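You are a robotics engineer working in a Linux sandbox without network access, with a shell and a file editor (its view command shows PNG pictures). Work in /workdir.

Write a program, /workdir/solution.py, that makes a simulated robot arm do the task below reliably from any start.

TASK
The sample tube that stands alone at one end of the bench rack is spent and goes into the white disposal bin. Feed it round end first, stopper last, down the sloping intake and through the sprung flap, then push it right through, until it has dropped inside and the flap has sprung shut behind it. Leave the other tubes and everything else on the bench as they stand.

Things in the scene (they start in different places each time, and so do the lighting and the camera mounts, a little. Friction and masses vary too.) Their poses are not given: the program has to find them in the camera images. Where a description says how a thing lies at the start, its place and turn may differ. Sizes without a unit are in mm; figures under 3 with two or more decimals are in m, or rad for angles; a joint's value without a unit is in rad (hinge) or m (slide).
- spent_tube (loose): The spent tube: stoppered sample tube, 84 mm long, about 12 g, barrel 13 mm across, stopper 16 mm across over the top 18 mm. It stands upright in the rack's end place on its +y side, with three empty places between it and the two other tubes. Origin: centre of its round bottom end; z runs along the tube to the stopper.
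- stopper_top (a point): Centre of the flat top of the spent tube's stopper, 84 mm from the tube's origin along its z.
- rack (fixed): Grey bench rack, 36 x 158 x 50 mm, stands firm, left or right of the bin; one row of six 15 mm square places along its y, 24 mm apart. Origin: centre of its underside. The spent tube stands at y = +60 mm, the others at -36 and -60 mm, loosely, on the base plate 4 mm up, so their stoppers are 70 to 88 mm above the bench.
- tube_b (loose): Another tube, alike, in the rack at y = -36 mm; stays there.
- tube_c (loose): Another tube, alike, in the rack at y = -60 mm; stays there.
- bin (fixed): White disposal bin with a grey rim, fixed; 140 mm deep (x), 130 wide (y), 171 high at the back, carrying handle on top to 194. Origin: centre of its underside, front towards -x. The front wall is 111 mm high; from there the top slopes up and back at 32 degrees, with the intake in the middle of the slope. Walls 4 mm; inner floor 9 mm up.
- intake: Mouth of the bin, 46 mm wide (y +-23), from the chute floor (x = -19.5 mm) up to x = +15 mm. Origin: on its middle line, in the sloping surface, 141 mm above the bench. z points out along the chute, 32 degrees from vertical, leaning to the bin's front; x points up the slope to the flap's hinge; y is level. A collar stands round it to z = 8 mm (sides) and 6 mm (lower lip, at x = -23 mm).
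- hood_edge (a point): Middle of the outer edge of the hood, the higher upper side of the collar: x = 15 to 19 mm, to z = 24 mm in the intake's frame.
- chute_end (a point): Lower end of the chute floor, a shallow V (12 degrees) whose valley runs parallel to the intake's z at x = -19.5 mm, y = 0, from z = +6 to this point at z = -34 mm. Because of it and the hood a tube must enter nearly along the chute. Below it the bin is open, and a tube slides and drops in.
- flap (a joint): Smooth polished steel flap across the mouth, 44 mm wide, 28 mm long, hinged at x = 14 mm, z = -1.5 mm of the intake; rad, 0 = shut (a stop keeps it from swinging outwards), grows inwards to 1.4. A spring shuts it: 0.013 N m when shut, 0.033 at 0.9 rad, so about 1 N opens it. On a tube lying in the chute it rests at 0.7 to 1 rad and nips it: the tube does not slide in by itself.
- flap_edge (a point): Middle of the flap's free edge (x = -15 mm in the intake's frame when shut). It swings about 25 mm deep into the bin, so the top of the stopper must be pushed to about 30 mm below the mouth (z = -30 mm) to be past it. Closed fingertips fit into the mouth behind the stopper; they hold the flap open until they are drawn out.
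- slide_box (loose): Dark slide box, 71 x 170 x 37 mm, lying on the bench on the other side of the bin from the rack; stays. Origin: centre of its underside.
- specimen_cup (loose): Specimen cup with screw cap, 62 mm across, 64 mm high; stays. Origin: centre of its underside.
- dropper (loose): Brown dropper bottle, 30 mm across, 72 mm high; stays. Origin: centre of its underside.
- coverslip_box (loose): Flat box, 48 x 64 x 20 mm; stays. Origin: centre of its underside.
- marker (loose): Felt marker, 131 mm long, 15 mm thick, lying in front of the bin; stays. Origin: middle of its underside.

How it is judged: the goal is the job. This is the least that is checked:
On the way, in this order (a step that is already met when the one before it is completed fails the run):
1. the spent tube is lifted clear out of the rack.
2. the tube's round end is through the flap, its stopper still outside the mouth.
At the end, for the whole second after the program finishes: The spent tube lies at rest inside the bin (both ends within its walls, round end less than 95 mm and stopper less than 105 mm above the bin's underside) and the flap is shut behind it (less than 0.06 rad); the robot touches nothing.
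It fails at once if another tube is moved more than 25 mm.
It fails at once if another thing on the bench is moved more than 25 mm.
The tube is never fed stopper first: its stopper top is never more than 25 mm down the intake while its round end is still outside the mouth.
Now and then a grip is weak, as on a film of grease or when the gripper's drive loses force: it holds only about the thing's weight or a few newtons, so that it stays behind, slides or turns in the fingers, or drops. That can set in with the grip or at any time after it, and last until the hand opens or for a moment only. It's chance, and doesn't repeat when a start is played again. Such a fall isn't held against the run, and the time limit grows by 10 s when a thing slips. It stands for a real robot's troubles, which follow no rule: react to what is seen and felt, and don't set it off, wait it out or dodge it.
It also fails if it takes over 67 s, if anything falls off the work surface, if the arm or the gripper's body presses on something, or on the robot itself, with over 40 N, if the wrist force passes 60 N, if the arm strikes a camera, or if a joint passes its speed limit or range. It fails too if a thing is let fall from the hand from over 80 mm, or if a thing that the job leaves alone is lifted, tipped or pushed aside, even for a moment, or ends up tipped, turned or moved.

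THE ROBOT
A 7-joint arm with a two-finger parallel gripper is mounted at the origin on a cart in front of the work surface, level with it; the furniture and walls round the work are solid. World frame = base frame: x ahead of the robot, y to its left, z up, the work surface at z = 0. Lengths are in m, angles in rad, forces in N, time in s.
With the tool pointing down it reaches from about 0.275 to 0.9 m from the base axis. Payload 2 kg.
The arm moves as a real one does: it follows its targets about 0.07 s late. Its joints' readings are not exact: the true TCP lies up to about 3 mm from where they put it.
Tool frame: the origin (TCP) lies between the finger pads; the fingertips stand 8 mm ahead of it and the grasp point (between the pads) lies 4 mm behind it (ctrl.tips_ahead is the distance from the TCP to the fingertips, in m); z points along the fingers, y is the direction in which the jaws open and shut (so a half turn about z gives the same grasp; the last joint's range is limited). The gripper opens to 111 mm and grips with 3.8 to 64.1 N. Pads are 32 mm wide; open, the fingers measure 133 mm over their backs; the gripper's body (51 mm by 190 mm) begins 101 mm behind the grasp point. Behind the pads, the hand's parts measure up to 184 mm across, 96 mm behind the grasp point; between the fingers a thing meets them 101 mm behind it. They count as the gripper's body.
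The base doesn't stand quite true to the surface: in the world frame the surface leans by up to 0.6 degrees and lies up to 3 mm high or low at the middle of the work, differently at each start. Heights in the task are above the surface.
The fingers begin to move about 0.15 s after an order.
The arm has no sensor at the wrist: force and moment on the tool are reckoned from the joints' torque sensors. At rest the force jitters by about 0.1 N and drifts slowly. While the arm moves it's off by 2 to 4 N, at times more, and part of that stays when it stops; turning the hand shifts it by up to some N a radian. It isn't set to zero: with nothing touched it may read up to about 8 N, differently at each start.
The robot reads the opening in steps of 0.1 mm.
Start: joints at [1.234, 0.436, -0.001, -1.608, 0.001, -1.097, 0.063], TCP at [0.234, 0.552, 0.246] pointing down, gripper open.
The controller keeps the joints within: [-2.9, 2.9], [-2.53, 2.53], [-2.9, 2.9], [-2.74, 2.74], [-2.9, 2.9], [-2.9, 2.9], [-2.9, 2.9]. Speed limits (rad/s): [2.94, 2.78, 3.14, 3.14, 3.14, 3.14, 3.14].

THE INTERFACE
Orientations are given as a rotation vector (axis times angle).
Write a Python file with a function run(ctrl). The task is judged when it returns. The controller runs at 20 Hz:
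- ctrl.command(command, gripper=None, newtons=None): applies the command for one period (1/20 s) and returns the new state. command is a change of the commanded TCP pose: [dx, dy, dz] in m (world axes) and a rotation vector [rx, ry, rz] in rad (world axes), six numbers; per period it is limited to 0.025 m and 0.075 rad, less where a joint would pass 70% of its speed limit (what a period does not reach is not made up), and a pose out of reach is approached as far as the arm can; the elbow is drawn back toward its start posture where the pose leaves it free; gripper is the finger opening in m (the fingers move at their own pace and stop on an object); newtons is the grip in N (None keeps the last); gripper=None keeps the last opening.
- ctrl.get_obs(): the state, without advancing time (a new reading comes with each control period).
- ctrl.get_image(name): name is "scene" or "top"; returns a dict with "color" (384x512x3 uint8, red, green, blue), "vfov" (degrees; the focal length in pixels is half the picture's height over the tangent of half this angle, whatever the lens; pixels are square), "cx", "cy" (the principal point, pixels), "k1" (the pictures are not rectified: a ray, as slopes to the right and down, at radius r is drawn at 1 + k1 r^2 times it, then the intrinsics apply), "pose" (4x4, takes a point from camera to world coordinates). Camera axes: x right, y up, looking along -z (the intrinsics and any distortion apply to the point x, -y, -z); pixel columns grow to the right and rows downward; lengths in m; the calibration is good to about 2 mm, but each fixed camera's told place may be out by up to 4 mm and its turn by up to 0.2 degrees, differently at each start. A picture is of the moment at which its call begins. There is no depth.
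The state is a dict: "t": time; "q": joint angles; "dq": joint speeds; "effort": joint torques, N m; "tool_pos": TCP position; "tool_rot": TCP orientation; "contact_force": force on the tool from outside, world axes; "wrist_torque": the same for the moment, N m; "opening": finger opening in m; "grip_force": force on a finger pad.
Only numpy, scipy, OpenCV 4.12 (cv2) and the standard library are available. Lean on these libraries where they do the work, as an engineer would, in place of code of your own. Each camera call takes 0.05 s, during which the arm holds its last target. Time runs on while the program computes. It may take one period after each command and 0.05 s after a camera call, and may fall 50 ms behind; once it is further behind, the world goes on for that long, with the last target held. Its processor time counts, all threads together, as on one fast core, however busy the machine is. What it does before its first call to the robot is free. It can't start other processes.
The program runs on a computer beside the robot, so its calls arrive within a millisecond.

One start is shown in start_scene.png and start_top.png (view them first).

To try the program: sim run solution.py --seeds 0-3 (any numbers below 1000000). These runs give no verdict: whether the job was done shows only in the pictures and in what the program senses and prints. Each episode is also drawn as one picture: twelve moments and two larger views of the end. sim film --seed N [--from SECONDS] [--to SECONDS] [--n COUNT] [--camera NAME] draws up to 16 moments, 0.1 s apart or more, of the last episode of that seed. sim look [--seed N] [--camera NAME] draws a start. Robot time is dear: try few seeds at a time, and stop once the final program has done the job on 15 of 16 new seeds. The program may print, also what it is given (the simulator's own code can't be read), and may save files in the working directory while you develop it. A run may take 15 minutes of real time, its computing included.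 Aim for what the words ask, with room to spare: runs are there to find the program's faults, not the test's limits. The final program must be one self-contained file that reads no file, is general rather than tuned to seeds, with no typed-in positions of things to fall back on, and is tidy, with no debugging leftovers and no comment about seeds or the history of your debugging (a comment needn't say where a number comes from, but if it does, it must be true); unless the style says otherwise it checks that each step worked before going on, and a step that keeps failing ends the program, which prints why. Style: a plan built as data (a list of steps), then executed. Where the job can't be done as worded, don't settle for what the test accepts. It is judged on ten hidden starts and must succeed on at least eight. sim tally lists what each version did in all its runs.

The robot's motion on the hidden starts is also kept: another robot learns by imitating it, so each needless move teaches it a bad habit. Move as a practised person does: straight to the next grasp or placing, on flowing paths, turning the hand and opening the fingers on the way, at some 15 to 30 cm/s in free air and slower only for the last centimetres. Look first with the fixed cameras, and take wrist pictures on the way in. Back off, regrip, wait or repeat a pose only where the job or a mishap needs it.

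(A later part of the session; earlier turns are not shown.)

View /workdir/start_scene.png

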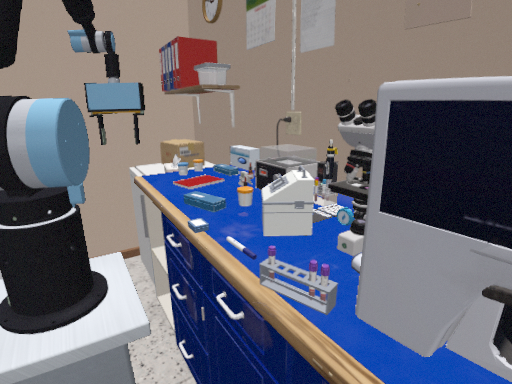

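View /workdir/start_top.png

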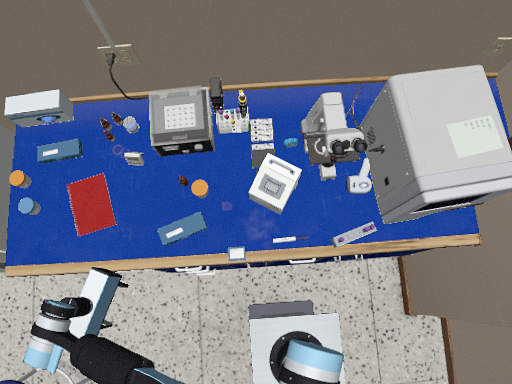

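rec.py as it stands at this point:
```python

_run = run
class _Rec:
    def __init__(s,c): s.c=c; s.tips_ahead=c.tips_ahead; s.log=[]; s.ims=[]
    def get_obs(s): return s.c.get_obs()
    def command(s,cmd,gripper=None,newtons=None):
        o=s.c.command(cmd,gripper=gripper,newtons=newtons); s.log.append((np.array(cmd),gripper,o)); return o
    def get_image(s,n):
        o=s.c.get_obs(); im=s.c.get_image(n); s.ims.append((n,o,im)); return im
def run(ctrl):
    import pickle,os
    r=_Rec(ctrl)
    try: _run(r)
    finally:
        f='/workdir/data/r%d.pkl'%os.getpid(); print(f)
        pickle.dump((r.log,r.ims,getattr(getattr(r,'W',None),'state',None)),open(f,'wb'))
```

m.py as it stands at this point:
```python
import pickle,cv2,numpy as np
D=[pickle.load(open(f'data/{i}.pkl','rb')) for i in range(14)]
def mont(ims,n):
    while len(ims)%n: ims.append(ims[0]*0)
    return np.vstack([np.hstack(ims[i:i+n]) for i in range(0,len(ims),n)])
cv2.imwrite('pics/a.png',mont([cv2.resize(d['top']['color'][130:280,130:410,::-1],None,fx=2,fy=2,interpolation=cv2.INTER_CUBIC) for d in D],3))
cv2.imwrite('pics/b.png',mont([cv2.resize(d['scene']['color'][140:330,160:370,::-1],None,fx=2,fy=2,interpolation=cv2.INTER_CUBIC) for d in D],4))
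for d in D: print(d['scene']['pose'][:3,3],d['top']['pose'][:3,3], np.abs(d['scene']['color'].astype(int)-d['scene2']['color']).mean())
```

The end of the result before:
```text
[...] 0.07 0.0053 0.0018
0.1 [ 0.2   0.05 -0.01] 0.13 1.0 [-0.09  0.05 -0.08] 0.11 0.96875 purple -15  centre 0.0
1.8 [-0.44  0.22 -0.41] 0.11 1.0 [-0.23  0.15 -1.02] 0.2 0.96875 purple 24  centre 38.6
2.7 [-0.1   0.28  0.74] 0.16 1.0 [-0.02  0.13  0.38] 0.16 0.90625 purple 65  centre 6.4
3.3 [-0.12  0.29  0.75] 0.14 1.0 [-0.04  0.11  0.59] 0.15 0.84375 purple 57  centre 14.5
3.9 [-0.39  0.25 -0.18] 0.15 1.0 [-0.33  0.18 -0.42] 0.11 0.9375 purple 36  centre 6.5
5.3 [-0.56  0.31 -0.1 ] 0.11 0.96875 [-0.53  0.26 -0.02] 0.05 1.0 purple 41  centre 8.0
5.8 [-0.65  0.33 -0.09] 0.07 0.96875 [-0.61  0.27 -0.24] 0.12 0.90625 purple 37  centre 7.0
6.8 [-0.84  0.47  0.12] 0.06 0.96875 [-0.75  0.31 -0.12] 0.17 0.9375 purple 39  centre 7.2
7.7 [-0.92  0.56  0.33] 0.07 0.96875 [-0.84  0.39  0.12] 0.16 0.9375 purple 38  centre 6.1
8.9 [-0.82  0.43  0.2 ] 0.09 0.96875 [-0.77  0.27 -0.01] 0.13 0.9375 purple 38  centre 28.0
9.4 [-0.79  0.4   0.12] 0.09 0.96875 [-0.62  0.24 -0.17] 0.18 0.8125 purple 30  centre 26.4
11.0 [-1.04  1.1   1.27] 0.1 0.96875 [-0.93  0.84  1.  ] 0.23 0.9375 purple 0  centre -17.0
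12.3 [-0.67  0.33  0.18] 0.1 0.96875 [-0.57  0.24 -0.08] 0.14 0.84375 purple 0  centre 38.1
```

```bash
cd /workdir; cat > solution.py <<'E'
"""Feed the spent sample tube through the sprung flap of the disposal bin.

Bin, rack and hand are found by fitting their outlines in both fixed cameras,
together with the cameras' own mounting errors. The tube is taken by the top of
its stopper, fed down the chute, left nipped by the flap and pushed through
with closed fingertips. The plan is a list of checked steps; when one fails,
the program looks where the tube is and plans again from there.

A tube frame has its origin in the stopper's top and z out of the stopper.
"""
import itertools
from collections import Counter, namedtuple
from contextlib import contextmanager

import cv2
import numpy as np
from scipy import ndimage, stats
from scipy.optimize import least_squares
from scipy.spatial.transform import Rotation

MM = 1e-3
X, Y, Z = np.eye(3)


class Mishap(Exception):
    """A step did not work, but the job may still be done."""


class GiveUp(Exception):
    """The job cannot be finished."""


# ------------------------------------------------------------------ geometry

def pose(position=(0, 0, 0), rotvec=(0, 0, 0)):
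    matrix = np.eye(4)
    matrix[:3, :3] = cv2.Rodrigues(np.asarray(rotvec, float))[0]
    matrix[:3, 3] = position
    return matrix


def shift(x=0, y=0, z=0):
    """A translation given in millimetres."""
    return pose(MM * np.array([x, y, z]))


def apply(frame, points):
    return np.asarray(points) @ frame[:3, :3].T + frame[:3, 3]


def difference(start, goal):
    """The translation and the rotation vector from one pose to another, in world axes."""
    turn = Rotation.from_matrix(goal[:3, :3] @ start[:3, :3].T).as_rotvec()
    return goal[:3, 3] - start[:3, 3], turn


def unit(vectors):
    return vectors / np.linalg.norm(vectors, axis=-1, keepdims=True)


def heading(vector):
    return np.arctan2(vector[1], vector[0])


def lattice(xs, ys, zs):
    """All combinations of coordinates given in millimetres, as points."""
    return MM * np.array(list(itertools.product(xs, ys, zs)), float)


def wrist_angle(tool):
    """Roughly the last joint's angle for a tool pose that points downwards."""
    return (heading(tool[:3, 3]) - heading(tool[:3, 1]) + np.pi / 2) % (2 * np.pi) - np.pi


def lying(position, direction):
    """The frame of a level tube whose stopper points in `direction`; its x is up."""
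    return pose(position, (direction + np.pi) * Z) @ pose(rotvec=-np.pi / 2 * Y)


# ------------------------------------------------- shapes (lengths in mm)

TUBE_LENGTH, STOPPER_LENGTH, STOPPER_RADIUS = 84, 18, 8
RACK_PLACES = (60, -36, -60)
STANDING_TUBE = shift(y=RACK_PLACES[0], z=88)
INTAKE = shift(x=-22, z=141) @ pose(rotvec=-np.radians(32) * Y)
BIN_PROFILE = [(-70, 4), (-70, 111), (26, 171), (70, 171), (70, 4)]
FLAP = lattice(range(-9, 4, 3), range(-15, 16, 5), [-1.5])

# The corners of a convex shape fixed to a body, and the mix of red, green and
# blue in which the shape is brighter than its surroundings.
Outline = namedtuple("Outline", "body corners tint")
BIN = Outline("bin", MM * np.array([(x, y, z) for x, z in BIN_PROFILE for y in (-65, 65)]), (1, 0, 0))
PLATE = Outline("bin", apply(INTAKE, lattice((-31.5, 28.5), (-41, 41), [0.5])), (-0.4, -0.4, -0.4))
RACK = Outline("rack", lattice((-18, 18), (-79, 79), (0, 50)), (1, 0, 0))
PANEL = Outline("hand", lattice([-25.5], (-89.5, 89.5), (-208.6, -118.6)), (-1, 0.5, 0.8))

# Points on the fingers (half open), the gripper's body and the wrist, in the tool frame.
HAND_POINTS = np.vstack([
    lattice((-16, 0, 16), (-24, -12, 12, 24), range(8, -100, -18)),
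    lattice((-30, 30), range(-100, 101, 20), range(-100, -221, -30)),
    lattice((-50, 0, 50), (-50, 0, 50), (-260, -320)),
    lattice((-70, 0, 70), (-100, -50, 0, 50, 100), (-390, -450))])

# ------------------------------------- grips: fingertip poses in a tube frame

GRIP_DEPTH = 11
ALONG = pose(rotvec=np.pi * unit(X + Y))  # fingers along the tube, jaws along its x
END_GRIP = shift(z=-GRIP_DEPTH) @ ALONG
# For a lying tube: a corner of the pads on the stopper and the hand leaning past its top.
SLANT_GRIP = shift(x=-5.5, z=-6) @ pose(rotvec=np.radians(50) * Y) @ pose(rotvec=np.pi * X) @ shift(x=15.5)
# For a lying tube: from straight above, at several places and either way round.
CROSS_GRIPS = [shift(x=-5, z=z) @ pose(rotvec=-np.pi / 2 * Y) @ pose(rotvec=turn * Z)
               for z in (-14, -42, -72) for turn in (0, np.pi)]

# ------------------------------------------ places in the intake's frame (mm)

FEED_X = -8          # a carried tube's axis: the stopper clears the lip
REST_X = -11         # open jaws round a tube that lies in the chute
PUSH_X = -3.5        # closed fingers, midway between the floor and the open flap
FED_Z = 20           # stopper top when the fingertips stand just short of the lip
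FED_LIMIT_Z = 25     # above this the stopper's shoulder is not yet over the lip
SLANT_FED_Z = 49     # stopper top when slanting fingers stand just short of the hood
BEHIND_Z = 34        # fingertips clear of the stopper and the hood
THROUGH_Z = -32      # fingertips when the stopper is past the flap

FAST, NEAR, SLOW = 0.28, 0.14, 0.065  # m/s
TURN_RATE = 1.0                       # rad/s
GRIP_FORCE, TOUCH_FORCE = 20, 9       # N
WIDE, NARROW = 36 * MM, 24 * MM       # finger openings
ATTEMPTS = 3


# -------------------------------------------------------------------- vision

class View:
    """One picture, with its camera's model and the tool's pose at that moment."""

    def __init__(self, name, image, tool):
        self.name, self.tool = name, tool
        self.rgb = image["color"].astype(np.float32)
        self.told = np.array(image["pose"]) @ np.diag([1.0, -1, -1, 1])
        self.camera = self.told
        self.focal = self.rgb.shape[0] / 2 / np.tan(np.radians(image["vfov"]) / 2)
        self.centre = np.array([image["cx"], image["cy"]])
        self.k1 = image["k1"]

    def project(self, points, camera=None):
        camera = self.camera if camera is None else camera
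        local = (points - camera[:3, 3]) @ camera[:3, :3]
        slope = local[..., :2] / local[..., 2:]
        return self.centre + self.focal * slope * (1 + self.k1 * (slope ** 2).sum(-1, keepdims=True))

    def sample(self, pixels):
        rows = pixels.reshape(-1, pixels.shape[-2], 2).astype(np.float32)
        colours = cv2.remap(self.rgb, rows, None, cv2.INTER_LINEAR, borderMode=cv2.BORDER_REPLICATE)
        return colours.reshape(*pixels.shape[:-1], 3)

    def colours(self, points):
        return self.sample(self.project(points))


PURPLE_LEVEL = 12


def purple(rgb):
    """Positive only for the stoppers' colour."""
    return np.minimum(rgb[..., 0], rgb[..., 2]) - rgb[..., 1]


def work_area(height, step):
    """A level grid over the part of the bench that the arm reaches."""
    x, y = np.meshgrid(np.arange(0.25, 0.9, step), np.arange(-0.6, 0.6, step), indexing="ij")
    return np.dstack([x, y, np.full_like(x, height)])


def spot_bin(top):
    """Rough x, y and yaw of the bin: a white lid with a grey plate, seen from above."""
    step, half = 4 * MM, 22
    grid = work_area(INTAKE[2, 3], step)
    red = top.colours(grid)[..., 0].copy()
    cells = np.dstack(np.mgrid[-half:half + 1, -half:half + 1]) * step
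    matches = []
    for yaw in np.radians(np.arange(-90, 91, 5)):
        x, y = np.moveaxis(cells @ pose(rotvec=yaw * Z)[:2, :2], -1, 0)
        lid = (abs(x) < 70 * MM) & (abs(y) < 65 * MM)
        plate = (abs(x - INTAKE[0, 3]) < 28 * MM) & (abs(y) < 39 * MM)
        scores = cv2.matchTemplate(red, (lid - 0.5 * plate).astype(np.float32), cv2.TM_CCOEFF_NORMED)
        _, score, _, (column, row) = cv2.minMaxLoc(scores)
        matches.append((score, *grid[row + half, column + half, :2], yaw))
    score, *place = max(matches)
    if score < 0.55:
        raise Mishap("the bin is not to be seen")
    return np.array(place)


def spot_rack(top):
    """Rough x, y and yaw of the rack, from the spacing of its three stoppers."""
    grid = work_area(82 * MM, 2 * MM)
    level = cv2.GaussianBlur(purple(top.colours(grid)), (0, 0), 1.5)
    peaks = (level == cv2.dilate(level, np.ones((7, 7)))) & (level > PURPLE_LEVEL)
    stoppers = grid[peaks][np.argsort(-level[peaks])[:10], :2]
    matches = [(np.inf,)]
    for three in itertools.permutations(stoppers, 3):
        along = unit(three[0] - three[2])
        centres = three - MM * np.outer(RACK_PLACES, along)
        matches.append((np.ptp(centres, axis=0).max(), *centres.mean(0), heading(along) - np.pi / 2))
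    misfit, *place = min(matches)
    if misfit > 10 * MM:
        raise Mishap("the rack's three stoppers are not to be seen")
    return np.array(place)


Edges = namedtuple("Edges", "points pixels normals share")


def trace(view, outline, frame, reach):
    """Find an outline within `reach` pixels of where `frame` puts it.

    Returns points of the shape, the pixels at which its edge was found, the
    edge's normals there and the share of the outline that was found.
    """
    corners = outline.corners
    seen = view.project(apply(frame, corners))
    hull = cv2.convexHull(seen.astype(np.float32), returnPoints=False).ravel()
    points = np.concatenate([np.linspace(corners[a], corners[b], 30)[3:-3]
                             for a, b in zip(hull, np.roll(hull, -1))
                             if np.linalg.norm(seen[a] - seen[b]) > 6]).reshape(-1, 3, 3)
    pixels = view.project(apply(frame, points))
    normals = unit(pixels[:, 2] - pixels[:, 0])[:, ::-1] * (1, -1)

    step = 0.25
    offsets = np.arange(-1.5 * reach - 3, 1.5 * reach + 3, step)
    across = pixels[:, :, None] + offsets[:, None] * normals[:, None, None]
    profiles = (view.sample(across) @ np.float32(outline.tint)).mean(1)
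    drop = cv2.filter2D(profiles, -1, np.array([[1, 1, 1, 0, -1, -1, -1]]) / 3).clip(0)

    # Slide the outline as a whole onto the edges, then take each piece's nearest edge.
    rows, columns = np.arange(len(drop)), np.arange(len(offsets))
    slides = np.array(list(itertools.product(np.arange(-reach, reach + step, 0.5), repeat=2)))
    landings = np.rint((slides @ normals.T - offsets[0]) / step).astype(int)
    expected = landings[np.sqrt(drop)[rows, landings].sum(1).argmax()]
    peak = (drop * (abs(columns - expected[:, None]) <= 6)).argmax(1)
    strength = drop[rows, peak]
    found = (strength > 12) & (abs(peak - expected) < 6)
    weights = ((drop - strength[:, None] / 2).clip(0) * (abs(columns - peak[:, None]) <= 5))[found]
    distances = weights @ offsets / weights.sum(1)
    return Edges(points[found, 1], pixels[found, 1] + distances[:, None] * normals[found],
                 normals[found], found.mean())


class World:
    """Where the things stand, and the small errors of the cameras, the bench and the arm."""

    SPREAD = {"scene": [2 * MM] * 3 + [0.0017] * 3, "top": [2 * MM] * 3 + [0.0017] * 3,
              "bench": [1.7 * MM, 0.005, 0.005], "hand": [1.3 * MM] * 3,
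              "bin": [np.inf] * 3, "rack": [np.inf] * 3}
    BENCH_MIDDLE = 0.55 * X

    def __init__(self):
        self.state = {name: np.zeros(len(spread)) for name, spread in self.SPREAD.items()}

    def frame(self, name, view=None, state=None):
        state = state or self.state
        values = state[name]
        if name == "hand":
            return pose(values) @ view.tool
        if name in ("scene", "top"):
            return view.told @ pose(values[:3], values[3:])
        if name == "bench":
            return pose(self.BENCH_MIDDLE + values[0] * Z, (*values[1:], 0)) @ pose(-self.BENCH_MIDDLE)
        return self.frame("bench", state=state) @ pose((*values[:2], 0), values[2] * Z)

    def fit(self, sightings, free, reach):
        """Adjust the `free` unknowns to (view, outline) pairs; keep them and say so if all fit."""
        edges = [trace(view, outline, self.frame(outline.body, view), reach) for view, outline in sightings]
        if min(edge.share for edge in edges) < 0.4:
            return False
        spread = np.concatenate([self.SPREAD[name] for name in free])
        cuts = np.cumsum([len(self.SPREAD[name]) for name in free])[:-1]

        def unpack(values):
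            return {**self.state, **dict(zip(free, np.split(values, cuts)))}

        def misses(values):
            state = unpack(values)
            for (view, outline), edge in zip(sightings, edges):
                points = apply(self.frame(outline.body, view, state), edge.points)
                pixels = view.project(points, self.frame(view.name, view, state))
                miss = ((pixels - edge.pixels) * edge.normals).sum(1)
                yield miss - miss.clip(-0.6, 0.6).mean()  # blur swells bright shapes all round

        def residuals(values):
            miss = np.concatenate(list(misses(values)))
            return np.r_[np.sign(miss) * np.sqrt(np.log1p((miss / 0.5) ** 2)), values / spread]

        start = np.concatenate([self.state[name] for name in free])
        best = least_squares(residuals, start, x_scale=np.minimum(spread, 5 * MM), ftol=1e-3, max_nfev=8).x
        if max(np.median(abs(miss)) for miss in misses(best)) > 0.3 * reach:
            return False
        self.state = unpack(best)
        for view, _ in sightings:
            view.camera = self.frame(view.name, view)
        return True


def stopper_height(view, frame, low, high):
    """The z (mm) of a stopper's top on the z axis of `frame`, or None if none shows there."""
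    heights = np.arange(low, high)
    strip = lattice(range(-6, 7, 2), [0], heights).reshape(-1, len(heights), 3)
    level = purple(view.colours(apply(frame, strip))).clip(0).mean(0)
    if level.max() < PURPLE_LEVEL:
        return None
    return np.average(heights, weights=(level - level.max() / 2).clip(0)) + STOPPER_LENGTH / 2


def spot_lying_tube(before, now, bench):
    """The frame of a tube that has come to lie on the bench between two top views, or None."""
    grid = apply(bench, work_area(STOPPER_RADIUS * MM, 2 * MM))
    old, new = (cv2.GaussianBlur(purple(view.colours(grid)), (0, 0), 1) for view in (before, now))
    level = new * (cv2.dilate(old, np.ones((3, 3))) < new - PURPLE_LEVEL)
    if level.max() < PURPLE_LEVEL:
        return None
    blobs, _ = ndimage.label(level > level.max() / 3)
    stopper = grid[blobs == blobs.flat[level.argmax()]].mean(0)
    tubes = np.array([lying(stopper, direction) @ shift(z=STOPPER_LENGTH / 2)
                      for direction in np.radians(np.arange(360))])
    barrel = lattice([0], (-3, 0, 3), range(-TUBE_LENGTH + 6, -STOPPER_LENGTH, 3))
    points = np.array([apply(tube, barrel) for tube in tubes])
    change = np.linalg.norm(now.colours(points) - before.colours(points), axis=-1).mean(1)
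    return tubes[change.argmax()] if change.max() > 40 else None


class Obstacles:
    """Upper bounds on the height of all that differs from the blue bench top, seen from above."""

    STEP = 4 * MM
    SMALL, BIN_TOP, FURNITURE = 0.09, 0.2, 0.6

    def __init__(self, top, world):
        self.grid = work_area(0, self.STEP)
        rgb = top.colours(self.grid)
        blue = rgb[..., 2] - rgb[..., :2].max(-1)
        bare = blue > 0.55 * np.percentile(blue, 80)
        columns = np.flatnonzero(bare.any(0))
        slope, offset, *_ = stats.theilslopes(bare.argmax(0)[columns], columns)
        row, column = np.indices(bare.shape)
        things = ~bare & (row > offset + slope * column + 2)

        outline = np.zeros(top.rgb.shape[:2], np.uint8)
        corners = top.project(apply(world.frame("bin"), BIN.corners))
        cv2.fillConvexPoly(outline, cv2.convexHull(np.rint(corners).astype(np.int32)), 1)
        pixels = top.project(self.grid).astype(np.float32)
        in_bin = cv2.remap(outline, pixels, None, cv2.INTER_NEAREST) > 0
        large = ndimage.binary_opening(things & ~in_bin, np.ones((20, 20)))
        large = ndimage.binary_dilation(large, iterations=15, mask=things & ~in_bin)
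        heights = np.select([large, in_bin, things], [self.FURNITURE, self.BIN_TOP, self.SMALL], -1)
        self.heights = ndimage.grey_dilation(heights, size=3)

    def clear(self, points):
        cells = np.rint((points - self.grid[0, 0])[:, :2] / self.STEP).astype(int)
        rows, columns = cells.clip(0, np.subtract(self.heights.shape, 1)).T
        return bool((points[:, 2] > self.heights[rows, columns]).all())

    def admit(self, tool):
        """Whether the hand has room in this pose and the arm can put it there."""
        wrist = apply(tool, -0.39 * Z)
        return (abs(wrist_angle(tool)) < 2.4 and 0.3 < np.hypot(*wrist[:2]) < 0.82
                and self.clear(apply(tool, HAND_POINTS)))


# -------------------------------------------------------------------- motion

class Arm:
    """Straight moves sent through a smoothing window, so that each flows into the next."""

    PERIOD = 0.05
    WINDOW = np.hanning(11)[1:-1] / np.hanning(11).sum()

    def __init__(self, ctrl):
        self.ctrl = ctrl
        self.obs = ctrl.get_obs()
        self.sent = self.tool
        self.aims = [self.sent] * len(self.WINDOW)
        self.jaws = None
        self.watchers = []

    @property
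    def tool(self):
        return pose(self.obs["tool_pos"], self.obs["tool_rot"])

    @property
    def aim(self):
        return self.aims[-1]

    @property
    def holding(self):
        return self.jaws == 0 and 10 * MM < self.obs["opening"] < 19 * MM

    def tick(self, aim):
        self.aims = self.aims[1:] + [aim]
        mean = np.tensordot(self.WINDOW, self.aims, 1)
        target = pose(mean[:3, 3], Rotation.from_matrix(mean[:3, :3]).as_rotvec())
        self.obs = self.ctrl.command(np.concatenate(difference(self.sent, target)),
                                     gripper=self.jaws, newtons=GRIP_FORCE)
        self.sent = target
        for watcher in self.watchers:
            watcher()

    def coast(self, periods=len(WINDOW)):
        """Let the motion run out, by default until the arm stands."""
        for _ in range(periods):
            self.tick(self.aim)

    def move(self, goal, speed):
        start = self.aim
        way, turn = difference(start, goal)
        duration = max(np.linalg.norm(way) / speed, np.linalg.norm(turn) / TURN_RATE)
        for share in np.linspace(0, 1, int(np.ceil(duration / self.PERIOD)) + 1)[1:]:
            aim = pose(rotvec=share * turn) @ start
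            aim[:3, 3] = start[:3, 3] + share * way
            self.tick(aim)

    def travel(self, goal):
        """A fast move that turns the hand the way round that the last joint allows."""
        start = self.aim
        yaw = heading(goal[:3, 3]) - heading(start[:3, 3]) - wrist_angle(goal) + wrist_angle(start)
        if abs(yaw) > 2.5:
            halfway = (start[:3, 3] + goal[:3, 3]) / 2
            self.move(pose(halfway, (heading(start[:3, 1]) + yaw / 2) * Z) @ ALONG, FAST)
        self.move(goal, FAST)

    def catch_up(self):
        """Stop, and make up what the controller left out of a long move."""
        for _ in range(ATTEMPTS):
            self.coast()
            way, turn = difference(self.tool, self.aim)
            if np.linalg.norm(way) < 2.5 * MM and np.linalg.norm(turn) < 0.02:
                return
            goal, self.sent = self.aim, self.tool
            self.aims = [self.sent] * len(self.WINDOW)
            self.move(goal, NEAR)
        raise GiveUp("the arm cannot reach the pose it needs")

    def close(self):
        """Finish the move and close the fingers, which start late, just as it ends."""
        self.coast(len(self.WINDOW) - 3)
        self.jaws = 0
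        self.coast(5)
        for _ in range(8):
            if self.obs["grip_force"] > GRIP_FORCE / 2:
                break
            self.coast(1)

    @contextmanager
    def watching(self, watcher):
        self.watchers.append(watcher)
        try:
            yield
        finally:
            self.watchers.remove(watcher)

    def gently(self):
        """In this context the arm stops short if it runs into something."""
        unloaded = self.obs["contact_force"]

        def watcher():
            load = self.obs["contact_force"] - unloaded
            if np.linalg.norm(load) > TOUCH_FORCE:
                self.aims = [pose(2 * MM * unit(load)) @ self.tool] * len(self.WINDOW)
                raise Mishap(f"the hand met {np.linalg.norm(load):.0f} N of resistance")
        return self.watching(watcher)

    def carrying(self):
        """In this context the move ends if the tube leaves the fingers."""
        def watcher():
            if not self.holding:
                raise Mishap("the tube slipped out of the fingers")
        return self.watching(watcher)


# ----------------------------------------------------------------- the steps

def require(condition, complaint):
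    if not condition:
        raise Mishap(complaint)


class Job:
    """The steps' actions and checks, and what they know about the tube."""

    def __init__(self, ctrl):
        self.arm = Arm(ctrl)
        self.world = World()
        self.tips_to_tool = pose(-ctrl.tips_ahead * Z)
        self.lookout = self.arm.tool  # the start pose, which hides nothing from the cameras
        self.first_top = None
        self.grip = END_GRIP
        self.fed = False
        self.stopper_z = None         # of a tube in the chute
        self.fallen = None            # frame of a tube on the bench
        self.obstacles = None

    # Helpers

    @property
    def intake(self):
        return self.world.frame("bin") @ INTAKE

    def tool_at(self, tips):
        """The pose to command so that the real fingertips come to `tips`."""
        return pose(-self.world.state["hand"]) @ tips @ self.tips_to_tool

    def move(self, tips, speed):
        self.arm.move(self.tool_at(tips), speed)

    def in_chute(self, x, z, grip=ALONG):
        return self.intake @ shift(x=x, z=z) @ grip

    def back_off(self, distance):
        self.arm.move(self.arm.aim @ shift(z=-distance), NEAR)

    def look(self, name):
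        self.arm.obs = self.arm.ctrl.get_obs()
        view = View(name, self.arm.ctrl.get_image(name), self.arm.tool)
        view.camera = self.world.frame(name, view)
        return view

    def sight_hand(self):
        """Take a scene picture and, if it shows the hand's blue panel, correct the hand's offset."""
        view = self.look("scene")
        if unit(view.tool[:3, 3] - view.camera[:3, 3]) @ view.tool[:3, 0] > 0.6:
            self.world.fit([(view, PANEL)], ["hand"], reach=3)
        return view

    def find_in_chute(self, view):
        self.stopper_z = stopper_height(view, self.intake @ shift(x=REST_X), 2, TUBE_LENGTH + 6)
        return self.stopper_z

    def stands_in_rack(self, view):
        return stopper_height(view, self.world.frame("rack") @ STANDING_TUBE, -11, -4) is not None

    def reach_lying(self, tips):
        """Come down from above to a pose on the bench."""
        self.arm.travel(self.tool_at(shift(z=215) @ tips))
        self.arm.catch_up()
        self.move(shift(z=30) @ tips, FAST)
        self.move(shift(z=12) @ tips, SLOW)
        with self.arm.gently():
            self.move(tips, SLOW / 2)

    # Actions

    def survey(self):
        top, scene = self.look("top"), self.look("scene")
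        self.first_top = top
        self.world.state.update(bin=spot_bin(top), rack=spot_rack(top))
        from_above = [(top, BIN), (top, PLATE), (top, RACK)]
        everything = from_above + [(scene, BIN), (scene, RACK), (scene, PANEL)]
        rounds = [(from_above, ["bin", "rack"], 4), (everything, list(World.SPREAD), 6),
                  (everything, list(World.SPREAD), 2)]
        require(all(self.world.fit(*each) for each in rounds), "the outlines do not fit the pictures")

    def grasp_in_rack(self):
        tube = self.world.frame("rack") @ STANDING_TUBE
        # Jaws across the scene camera's line of sight, the direction that it measures best.
        sight = tube[:3, 3] - self.look_from[:3, 3]
        tube = tube @ pose(rotvec=(heading(sight) - np.pi / 2 - heading(tube[:3, 0])) * Z)
        self.grip, self.arm.jaws = END_GRIP, WIDE
        above = self.tool_at(tube @ shift(z=55) @ ALONG)
        if np.linalg.norm((above - self.arm.aim)[:2, 3]) > 10 * MM:
            self.arm.travel(above)
        else:
            self.arm.coast(4)
        self.move(tube @ shift(z=15) @ ALONG, NEAR)
        self.sight_hand()
        with self.arm.gently():
            self.move(tube @ END_GRIP, SLOW)
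            self.arm.coast(3)
        self.arm.close()

    def lift_from_rack(self):
        start = self.arm.aim
        with self.arm.carrying():
            self.arm.move(shift(z=25) @ start, NEAR)
            self.arm.move(shift(z=92) @ start, 0.22)

    def carry(self):
        with self.arm.carrying():
            self.arm.travel(self.tool_at(self.in_chute(FEED_X, TUBE_LENGTH + 52, self.grip)))
            if self.grip is SLANT_GRIP:
                self.arm.catch_up()
            self.move(self.in_chute(FEED_X, TUBE_LENGTH + 20, self.grip), NEAR)
            self.sight_hand()

    def feed(self):
        depth = SLANT_FED_Z if self.grip is SLANT_GRIP else FED_Z
        with self.arm.carrying(), self.arm.gently():
            self.move(self.in_chute(FEED_X, depth + 15, self.grip), 0.09)
            self.move(self.in_chute(FEED_X, depth, self.grip), 0.05)
            self.arm.coast(6)

    def get_behind(self):
        self.arm.jaws = NARROW
        self.arm.coast(2)
        self.move(self.in_chute(REST_X, FED_Z - GRIP_DEPTH + 3), SLOW)
        self.move(self.in_chute(REST_X, BEHIND_Z), 0.1)
        self.arm.coast(3)
        self.arm.jaws = 0
        self.arm.coast(3)

    def push(self):
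        with self.arm.gently():
            self.move(self.in_chute(PUSH_X, FED_Z + 2), SLOW)
            require(self.arm.obs["opening"] < 4 * MM, "the fingers did not close")
            self.move(self.in_chute(PUSH_X, THROUGH_Z), SLOW)
            self.arm.coast(5)

    def withdraw(self):
        self.move(self.in_chute(PUSH_X, 10), 0.11)
        self.move(self.in_chute(PUSH_X, 40), NEAR)
        self.move(self.in_chute(-60, 85), 0.2)
        self.arm.coast()

    def regrip_in_chute(self):
        self.grip, self.arm.jaws = END_GRIP, NARROW
        self.arm.coast(5)
        with self.arm.gently():
            self.move(self.in_chute(REST_X, self.stopper_z, END_GRIP), SLOW)
            self.arm.coast(3)
        self.arm.close()
        self.move(self.in_chute(FEED_X, self.stopper_z, END_GRIP), SLOW)

    def pick_from_bench(self):
        self.grip, self.arm.jaws = SLANT_GRIP, NARROW + 2 * MM
        self.reach_lying(self.fallen @ SLANT_GRIP)
        self.arm.close()

    def lift_from_bench(self):
        with self.arm.carrying():
            self.arm.move(shift(z=20) @ self.arm.aim, NEAR)
            self.arm.move(shift(z=250) @ self.arm.aim, FAST)

    def straighten_hand(self):
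        self.arm.jaws = NARROW + 2 * MM
        self.arm.coast(6)
        self.back_off(30)
        self.grip = END_GRIP
        self.move(self.in_chute(REST_X, SLANT_FED_Z + 30), FAST)
        self.arm.catch_up()

    def lay_in_the_open(self):
        """Move a fallen tube to the nearest place and turn at which it can be gripped aslant."""
        def admit(tube, grip):
            return self.obstacles.admit(self.tool_at(tube @ grip))

        surroundings = lattice([-5], range(-30, 31, 10), range(-110, 21, 10))
        grips = [grip for grip in CROSS_GRIPS if admit(self.fallen, grip)]
        spots = apply(self.world.frame("bench"), work_area(STOPPER_RADIUS * MM, 25 * MM)).reshape(-1, 3)
        spots = sorted(spots, key=lambda spot: np.linalg.norm(spot - self.fallen[:3, 3]))[:150]
        tubes = (lying(spot, direction) for spot in spots for direction in np.radians(range(0, 360, 30)))
        options = ((tube, grip) for tube in tubes if self.obstacles.on_bare_bench(apply(tube, surroundings))
                   for grip in grips if admit(tube, grip) and admit(tube, SLANT_GRIP))
        tube, grip = next(options, (None, None))
        if tube is None:
            raise GiveUp("the tube lies where the fingers would disturb other things")
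        self.grip, self.arm.jaws = grip, NARROW + 2 * MM
        self.reach_lying(self.fallen @ grip)
        self.arm.close()
        self.check_grip()
        with self.arm.carrying():
            self.arm.move(shift(z=215) @ self.arm.aim, FAST)
            self.reach_lying(shift(z=1) @ tube @ grip)
            self.arm.coast()
        self.arm.jaws = WIDE
        self.arm.coast(6)

    # Checks

    def check_seen(self):
        require(self.stands_in_rack(self.first_top), "no tube stands in the rack's end place")

    def check_grip(self):
        require(self.arm.holding, "the fingers missed the tube")
        require(self.arm.obs["grip_force"] > GRIP_FORCE / 2, "the grip is slack")

    def check_held(self):
        require(self.arm.holding, "the tube slipped out of the fingers")

    def check_fed(self):
        require(self.find_in_chute(self.sight_hand()) is not None, "the stopper does not show at the mouth")
        require(self.stopper_z < FED_LIMIT_Z, "the tube slid back in the fingers")
        self.fed = True

    def check_nipped(self):
        height = self.find_in_chute(self.look("scene"))
        require(height is None or height < FED_LIMIT_Z + 2, "the tube came back out with the fingers")

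    def check_in_chute(self):
        require(self.find_in_chute(self.sight_hand()) is not None, "the tube did not stay in the chute")

    def check_through(self):
        tips = pose(self.world.state["hand"]) @ self.arm.tool @ np.linalg.inv(self.tips_to_tool)
        depth = (np.linalg.inv(self.intake) @ tips)[2, 3]
        require(depth < (THROUGH_Z + 8) * MM, "the fingertips did not get past the flap")

    def check_shut(self):
        top = self.look("top")
        require(self.find_in_chute(self.look("scene")) is None, "the stopper still shows in the mouth")
        flap = apply(self.intake, FLAP)
        change = np.linalg.norm(top.colours(flap) - self.first_top.colours(flap), axis=-1)
        require(np.median(change) < 40, "the flap is not shut")
E
echo
```

```bash
cd /workdir; python3 - <<'E'
s=open('solution.py').read()
def rep(a,b):
    global s
    assert s.count(a)==1,(a,s.count(a))
    s=s.replace(a,b)
rep('''        bare = blue > 0.55 * np.percentile(blue, 80)
''','''        self.bare = bare = blue > 0.55 * np.percentile(blue, 80)
''')
rep('''    def clear(self, points):
        cells = np.rint((points - self.grid[0, 0])[:, :2] / self.STEP).astype(int)
        rows, columns = cells.clip(0, np.subtract(self.heights.shape, 1)).T
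        return bool((points[:, 2] > self.heights[rows, columns]).all())
''','''    def cells(self, points):
        cells = np.rint((points - self.grid[0, 0])[:, :2] / self.STEP).astype(int)
        return tuple(cells.clip(0, np.subtract(self.heights.shape, 1)).T)

    def on_bare_bench(self, points):
        return self.bare[self.cells(points)].all()
''')
rep('''        wrist = apply(tool, -0.39 * Z)
''','''        wrist, points = apply(tool, -0.39 * Z), apply(tool, HAND_POINTS)
''')
rep("and self.clear(apply(tool, HAND_POINTS)))","and (points[:, 2] > self.heights[self.cells(points)]).all())")
rep("        self.first_top = None\n","        self.first = {}               # each camera's view of the untouched bench\n")
rep("        self.first_top = top\n","")
rep('''"the outlines do not fit the pictures")
''','''"the outlines do not fit the pictures")
        self.first = {"top": top, "scene": scene}
''')
rep("self.look_from[:3, 3]",'self.first["scene"].camera[:3, 3]')
rep('''    def stands_in_rack(self, view):
        return stopper_height(view, self.world.frame("rack") @ STANDING_TUBE, -11, -4) is not None
''','''    def unchanged(self, view, points):
        change = view.colours(points) - self.first[view.name].colours(points)
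        return np.median(np.linalg.norm(change, axis=-1)) < 40

    def stands_in_rack(self, view):
        stopper = apply(self.world.frame("rack") @ STANDING_TUBE, lattice((-2, 2), (-2, 2), (-9, -6, -3)))
        return purple(view.colours(stopper)).mean() > PURPLE_LEVEL and self.unchanged(view, stopper)

    def tips_z(self):
        """How far the fingertips stand out of the mouth, in mm."""
        tips = pose(self.world.state["hand"]) @ self.arm.tool @ np.linalg.inv(self.tips_to_tool)
        return (np.linalg.inv(self.intake) @ tips)[2, 3] / MM
''')
rep("self.stands_in_rack(self.first_top)",'self.stands_in_rack(self.first["top"])')
rep('''        self.grip, self.arm.jaws = END_GRIP, NARROW
        self.arm.coast(5)
''','''        around_tube = self.arm.holding
        self.grip, self.arm.jaws = END_GRIP, NARROW
        if around_tube:
            self.arm.coast(4)
        else:
            self.move(self.in_chute(REST_X, self.stopper_z + 14), NEAR)
            self.arm.coast(4)
''')
rep('''    def pick_from_bench(self):
''','''    def line_up(self):
        self.move(self.in_chute(PUSH_X, BEHIND_Z), 0.1)
        self.arm.close()

    def pick_from_bench(self):
''')
rep("self.move(self.in_chute(REST_X, SLANT_FED_Z + 30), FAST)","self.move(self.in_chute(REST_X, max(self.stopper_z or 0, SLANT_FED_Z) + 25), FAST)")
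i=s.index("    def check_through(self):")
s=s[:i]+'''    def check_closed(self):
        require(self.arm.obs["opening"] < 4 * MM, "the fingers did not close")

    def check_through(self):
        require(self.tips_z() < THROUGH_Z + 8, "the fingertips did not get past the flap")

    def check_shut(self):
        require(self.find_in_chute(self.look("scene")) is None, "the stopper still shows in the mouth")
        require(self.unchanged(self.look("top"), apply(self.intake, FLAP)), "the flap is not shut")

    def check_room(self):
        require(self.find_fallen() and self.can_pick_aslant(), "the tube does not lie where it was put")

    # Searching for a fallen tube

    def find_fallen(self):
        """Take the arm out of the top camera's view and look for the tube at rest on the bench."""
        self.arm.jaws = WIDE
        if self.arm.aim[2, 3] < 0.2:
            self.arm.move(shift(z=(0.22 - self.arm.aim[2, 3]) / MM) @ self.arm.aim, FAST)
        self.arm.travel(self.lookout)
        self.arm.catch_up()
        self.obstacles = self.obstacles or Obstacles(self.first["top"], self.world)
        self.fallen = None
        for _ in range(12):
            last = self.fallen
            self.fallen = spot_lying_tube(self.first["top"], self.look("top"), self.world.frame("bench"))
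            if self.fallen is None:
                return False
            if last is not None and np.linalg.norm((self.fallen - last)[:3, 3]) < 1.5 * MM:
                return True
            self.arm.coast(5)
        return False

    def can_pick_aslant(self):
        return self.obstacles.admit(self.tool_at(self.fallen @ SLANT_GRIP))


# ------------------------------------------------------------------ the plan

Step = namedtuple("Step", "name action check")

SURVEY = Step("find the bin and the rack", Job.survey, Job.check_seen)
GRASP = Step("grasp the stopper", Job.grasp_in_rack, Job.check_grip)
LIFT = Step("lift the tube out of the rack", Job.lift_from_rack, Job.check_held)
CARRY = Step("carry the tube to the intake", Job.carry, Job.check_held)
FEED = Step("feed the tube through the flap", Job.feed, Job.check_fed)
GET_BEHIND = Step("let go and close behind the stopper", Job.get_behind, Job.check_nipped)
PUSH = Step("push the tube through", Job.push, Job.check_through)
WITHDRAW = Step("withdraw", Job.withdraw, Job.check_shut)

LINE_UP = Step("line up behind the stopper", Job.line_up, Job.check_closed)
REGRIP = Step("regrip the tube in the chute", Job.regrip_in_chute, Job.check_grip)
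LAY_OUT = Step("lay the tube in the open", Job.lay_in_the_open, Job.check_room)
PICK_UP = Step("pick the tube up", Job.pick_from_bench, Job.check_grip)
RAISE = Step("lift the tube off the bench", Job.lift_from_bench, Job.check_held)
START_IN = Step("start the tube into the chute", Job.feed, Job.check_held)
STRAIGHTEN = Step("let go and straighten the hand", Job.straighten_hand, Job.check_in_chute)

FINISH = [FEED, GET_BEHIND, PUSH, WITHDRAW]
FROM_RACK = [GRASP, LIFT, CARRY, *FINISH]
FROM_CHUTE = [REGRIP, *FINISH]
HELD_ASLANT = [CARRY, START_IN, STRAIGHTEN, *FROM_CHUTE]
FROM_BENCH = [PICK_UP, RAISE, *HELD_ASLANT]
PLAN = [SURVEY, *FROM_RACK]


def replan(job):
    """Look where the tube is after a mishap and return the steps that remain from there."""
    job.arm.coast()
    if not job.first:
        return PLAN
    scene = job.look("scene")
    height = job.find_in_chute(scene)
    if job.fed:
        return FROM_CHUTE if height is not None and height > FED_LIMIT_Z - 2 else [LINE_UP, PUSH, WITHDRAW]
    if job.stands_in_rack(scene):
        return FROM_RACK
    if job.arm.holding and job.grip is SLANT_GRIP:
        return HELD_ASLANT
    if job.arm.holding and job.grip is END_GRIP:
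        slid_back = height is not None and height > job.tips_z() + GRIP_DEPTH + 4
        return FROM_CHUTE if slid_back else [CARRY, *FINISH]
    if height is not None:
        return FROM_CHUTE if job.grip is END_GRIP else [STRAIGHTEN, *FROM_CHUTE]
    if job.find_fallen():
        return FROM_BENCH if job.can_pick_aslant() else [LAY_OUT, *FROM_BENCH]
    if job.stands_in_rack(job.look("top")):
        return FROM_RACK
    raise GiveUp("the tube is nowhere to be seen at rest within reach")


def run(ctrl):
    job = Job(ctrl)
    steps, failures = list(PLAN), Counter()
    try:
        while steps:
            step = steps.pop(0)
            try:
                step.action(job)
                step.check(job)
            except Mishap as mishap:
                print(f"{job.arm.obs['t']:.1f} s: '{step.name}' failed: {mishap}")
                failures[step.name] += 1
                if failures[step.name] == ATTEMPTS:
                    raise GiveUp(f"'{step.name}' keeps failing") from mishap
                steps = list(replan(job))
    except GiveUp as reason:
        job.arm.coast()
        print(f"Stopped: {reason}")
        return
    job.arm.coast(SETTLING_PERIODS)
    print(f"{job.arm.obs['t']:.1f} s: the tube is in the bin and the flap is shut")
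'''
rep('''            require(self.arm.obs["opening"] < 4 * MM, "the fingers did not close")
            self.move''','''            self.check_closed()
            self.move''')
rep("ATTEMPTS = 3\n","SETTLING_PERIODS = 20                 # for the tube to come to rest in the bin\nATTEMPTS = 3\n")
open('solution.py','w').write(s)
E
cat > rec.py <<'E'

_run = run
import os,pickle
_jobs=[]
_ji=Job.__init__
def _init(s,c): _ji(s,c); _jobs.append(s)
Job.__init__=_init
_fic=Job.find_in_chute
def _f(s,v):
    h=_fic(s,v); print('   t=%.1f stopper'%s.arm.obs['t'],h and round(h,1),'tips %.1f'%s.tips_z(),'hand',(s.world.state['hand']*1e3).round(1)); return h
Job.find_in_chute=_f
_un=Job.unchanged
def _u(s,v,p):
    print('   change',v.name,np.percentile(np.linalg.norm(v.colours(p)-s.first[v.name].colours(p),axis=-1),[25,50,90]).round()); return _un(s,v,p)
Job.unchanged=_u
class _Rec:
    def __init__(s,c): s.c=c; s.tips_ahead=c.tips_ahead; s.log=[]; s.ims=[]
    def get_obs(s): return s.c.get_obs()
    def command(s,cmd,gripper=None,newtons=None):
        if 'fault' in globals(): gripper,newtons=fault(_jobs[0],gripper,newtons)
        o=s.c.command(cmd,gripper=gripper,newtons=newtons); s.log.append((np.array(cmd),gripper,o)); return o
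    def get_image(s,n):
        o=s.c.get_obs(); im=s.c.get_image(n); s.ims.append((n,o,im)); return im
def run(ctrl):
    r=_Rec(ctrl)
    try: _run(r)
    finally:
        r.get_image('top');r.get_image('scene')
        f='/workdir/data/r%d.pkl'%os.getpid(); print(f)
        pickle.dump((r.log,r.ims,_jobs[0].world.state),open(f,'wb'))
E
cat > t4.py <<'E'
from solution import *
import solution,pickle,time,cam
np.set_printoptions(precision=2,suppress=True,linewidth=200)
class C:
    tips_ahead=.008
    def __init__(s,d): s.d=d
    def get_obs(s): return s.d['obs']
    def get_image(s,n): return s.d[n]
ims=[]
for i in range(14):
    d=pickle.load(open(f'data/{i}.pkl','rb'));j=Job(C(d));t=time.time();j.survey();j.check_seen();t=time.time()-t
    top,sc=j.first['top'],j.first['scene'];o=[]
    for v,ol in [(top,BIN),(top,PLATE),(top,RACK),(sc,BIN),(sc,RACK),(sc,PANEL)]:
        e=trace(v,ol,j.world.frame(ol.body,v),2);m=((v.project(apply(j.world.frame(ol.body,v),e.points))-e.pixels)*e.normals).sum(1);o.append('%.2f/%.2f'%(e.share,np.median(abs(m-m.clip(-.6,.6).mean()))))
    j.obstacles=ob=Obstacles(top,j.world)
    # share of random lying tubes near the way that can be picked
    rng=np.random.default_rng(0);a=b=0;tube=(j.world.frame('rack')@STANDING_TUBE)[:3,3];I=j.intake[:3,3];n=0
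    while n<200:
        p=tube+(I-tube)*rng.uniform(0,.8)+rng.normal(0,.04,3);p[2]=.008;j.fallen=lying(p,rng.uniform(0,6.28))
        if not ob.on_bare_bench(apply(j.fallen,lattice([0],(-6,6),range(-84,1,6)))):continue
        n+=1;s=j.can_pick_aslant();a+=s;b+=s or any(ob.admit(j.tool_at(j.fallen@g)) for g in CROSS_GRIPS)
    print(i,'%.2f'%t,o,j.stands_in_rack(sc),a/n,b/n)
    ims.append(np.select([ob.heights>.5,ob.heights>.15,ob.heights>0,~ob.bare],[255,180,110,50],0).astype(np.uint8)[::-1,::-1])
cv2.imwrite('pics/a.png',cam.mont(ims,4))
E
OMP_NUM_THREADS=1 python3 t4.py
```

View /workdir/pics/a.png

```text
0 0.93 ['0.95/0.16', '1.00/0.10', '1.00/0.07', '0.89/0.21', '0.96/0.16', '0.97/0.10'] True 0.025 0.595
1 0.60 ['1.00/0.15', '1.00/0.13', '0.84/0.09', '0.80/0.13', '0.96/0.15', '0.94/0.08'] True 0.055 0.74
2 0.63 ['0.86/0.13', '1.00/0.17', '1.00/0.19', '0.82/0.13', '0.88/0.10', '0.97/0.16'] True 0.005 0.475
3 0.70 ['0.95/0.12', '1.00/0.16', '1.00/0.17', '0.98/0.13', '0.85/0.09', '0.94/0.05'] True 0.005 0.575
4 0.75 ['1.00/0.13', '1.00/0.12', '1.00/0.18', '0.93/0.15', '0.88/0.16', '1.00/0.10'] True 0.035 0.735
5 0.68 ['0.96/0.20', '1.00/0.11', '0.75/0.05', '0.96/0.12', '0.92/0.14', '0.97/0.12'] True 0.02 0.67
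6 0.59 ['1.00/0.09', '1.00/0.11', '1.00/0.30', '0.88/0.13', '0.94/0.13', '1.00/0.11'] True 0.025 0.68
7 0.50 ['0.96/0.10', '1.00/0.10', '0.75/0.06', '0.93/0.19', '0.98/0.14', '1.00/0.11'] True 0.035 0.8
8 0.70 ['0.98/0.12', '1.00/0.13', '1.00/0.18', '0.77/0.12', '0.92/0.12', '1.00/0.09'] True 0.015 0.465
9 0.48 ['0.98/0.14', '1.00/0.10', '1.00/0.21', '0.82/0.09', '0.79/0.14', '1.00/0.12'] True 0.06 0.775
10 0.68 ['0.98/0.14', '1.00/0.11', '0.91/0.07', '0.84/0.19', '0.98/0.06', '1.00/0.14'] True 0.035 0.685
11 0.72 ['0.98/0.10', '1.00/0.08', '0.75/0.09', '0.84/0.18', '0.83/0.07', '1.00/0.15'] True 0.005 0.62
12 0.49 ['1.00/0.08', '1.00/0.13', '1.00/0.17', '0.89/0.14', '0.88/0.17', '0.97/0.10'] True 0.035 0.665
13 0.41 ['1.00/0.10', '1.00/0.10', '1.00/0.07', '0.82/0.26', '0.85/0.10', '0.94/0.08'] True 0.04 0.73
```

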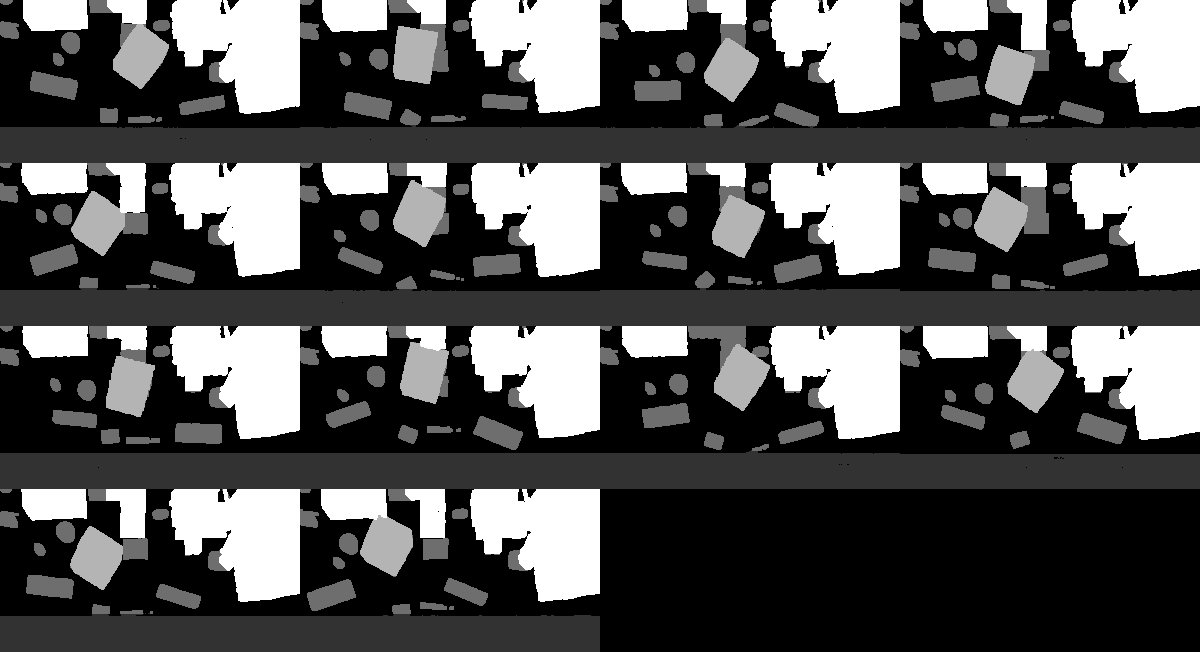

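```bash
cd /workdir; cat > t5.py <<'E'
exec(open('t4.py').read().split('ims=[]')[0])
for i in (0,3,5,9):
    d=pickle.load(open(f'data/{i}.pkl','rb'));j=Job(C(d));j.survey()
    j.obstacles=ob=Obstacles(j.first['top'],j.world)
    rng=np.random.default_rng(0);tube=(j.world.frame('rack')@STANDING_TUBE)[:3,3];I=j.intake[:3,3];R=[]
    while len(R)<300:
        p=tube+(I-tube)*rng.uniform(0,.8)+rng.normal(0,.04,3);p[2]=.008;j.fallen=lying(p,rng.uniform(0,6.28))
        if not ob.on_bare_bench(apply(j.fallen,lattice([0],(-6,6),range(-84,1,6)))):continue
        T=j.tool_at(j.fallen@SLANT_GRIP);P=apply(T,HAND_POINTS);h=ob.heights[ob.cells(P)];bad=P[:,2]<=h;r=np.hypot(*apply(T,-.39*Z)[:2]);fi=HAND_POINTS[:,2]>-.099
        R.append([abs(wrist_angle(T))>2.4,r<.3,r>.82,(bad&fi).any(),(bad&~fi&(h<.1)).any(),(bad&~fi&(h==.2)).any(),(bad&(h>.3)).any(),ob.admit(T)])
    print(np.mean(R,0))
E
OMP_NUM_THREADS=1 python3 t5.py; cat solution.py rec.py > try.py; sim run try.py --seeds 1-4
```

```text
[0.25 0.08 0.01 0.44 0.41 0.55 0.47 0.03]
[0.15 0.16 0.01 0.58 0.71 0.52 0.33 0.  ]
[0.22 0.   0.25 0.65 0.63 0.45 0.32 0.02]
[0.26 0.   0.29 0.61 0.65 0.38 0.37 0.05]
seed 1: ran (14.15 s, 0.15 s of it while the program computed)
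  peaks (forces smoothed over 0.04 s; joint_speed as a share of its limit): {'wrist_N': 2.65, 'joint_speed': 0.33}
  printed:
       change top [0. 0. 0.]
       t=8.0 stopper 20.3 tips 9.7 hand [-0.8  0.2 -0.8]
       t=8.8 stopper 18.8 tips 33.7 hand [-0.8  0.2 -0.8]
       t=11.7 stopper None tips 86.1 hand [-0.8  0.2 -0.8]
       change top [1. 1. 4.]
    12.8 s: the tube is in the bin and the flap is shut
    /workdir/data/r1436.pkl
seed 2: ran (13.79 s, 0.09 s of it while the program computed)
  peaks (forces smoothed over 0.04 s; joint_speed as a share of its limit): {'wrist_N': 2.69, 'joint_speed': 0.52}
  printed:
       change top [0. 0. 0.]
       t=7.6 stopper 19.8 tips 9.5 hand [-1.3  0.5 -0.4]
       t=8.4 stopper 21.0 tips 33.7 hand [-1.3  0.5 -0.4]
       t=11.3 stopper None tips 86.2 hand [-1.3  0.5 -0.4]
       change top [5. 6. 7.]
    12.4 s: the tube is in the bin and the flap is shut
    /workdir/data/r1435.pkl
seed 3: ran (13.74 s, 0.19 s of it while the program computed)
  peaks (forces smoothed over 0.04 s; joint_speed as a share of its limit): {'wrist_N': 3.21, 'joint_speed': 0.49}
  printed:
       change top [0. 0. 0.]
       t=7.5 stopper 17.2 tips 10.6 hand [-1.5  0.8  0.5]
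       t=8.3 stopper 16.7 tips 33.8 hand [-1.5  0.8  0.5]
       t=11.2 stopper None tips 86.6 hand [-1.5  0.8  0.5]
       change top [5. 5. 7.]
    12.3 s: the tube is in the bin and the flap is shut
    /workdir/data/r1434.pkl
seed 4: ran (13.62 s, 0.12 s of it while the program computed)
  peaks (forces smoothed over 0.04 s; joint_speed as a share of its limit): {'wrist_N': 2.58, 'joint_speed': 0.41}
  printed:
       change top [0. 0. 0.]
       t=7.4 stopper 20.7 tips 9.5 hand [-1.1  0.4 -1. ]
       t=8.2 stopper 21.2 tips 33.7 hand [-1.1  0.4 -1. ]
       t=11.1 stopper None tips 85.9 hand [-1.1  0.4 -1. ]
       change top [2. 3. 4.]
    12.2 s: the tube is in the bin and the flap is shut
    /workdir/data/r1437.pkl
seed 1 drawn, picture: /workdir/pics/film_21_1.png
seed 2 drawn, picture: /workdir/pics/film_21_2.png
seed 3 drawn, picture: /workdir/pics/film_21_3.png
seed 4 drawn, picture: /workdir/pics/film_21_4.png
4 run
```

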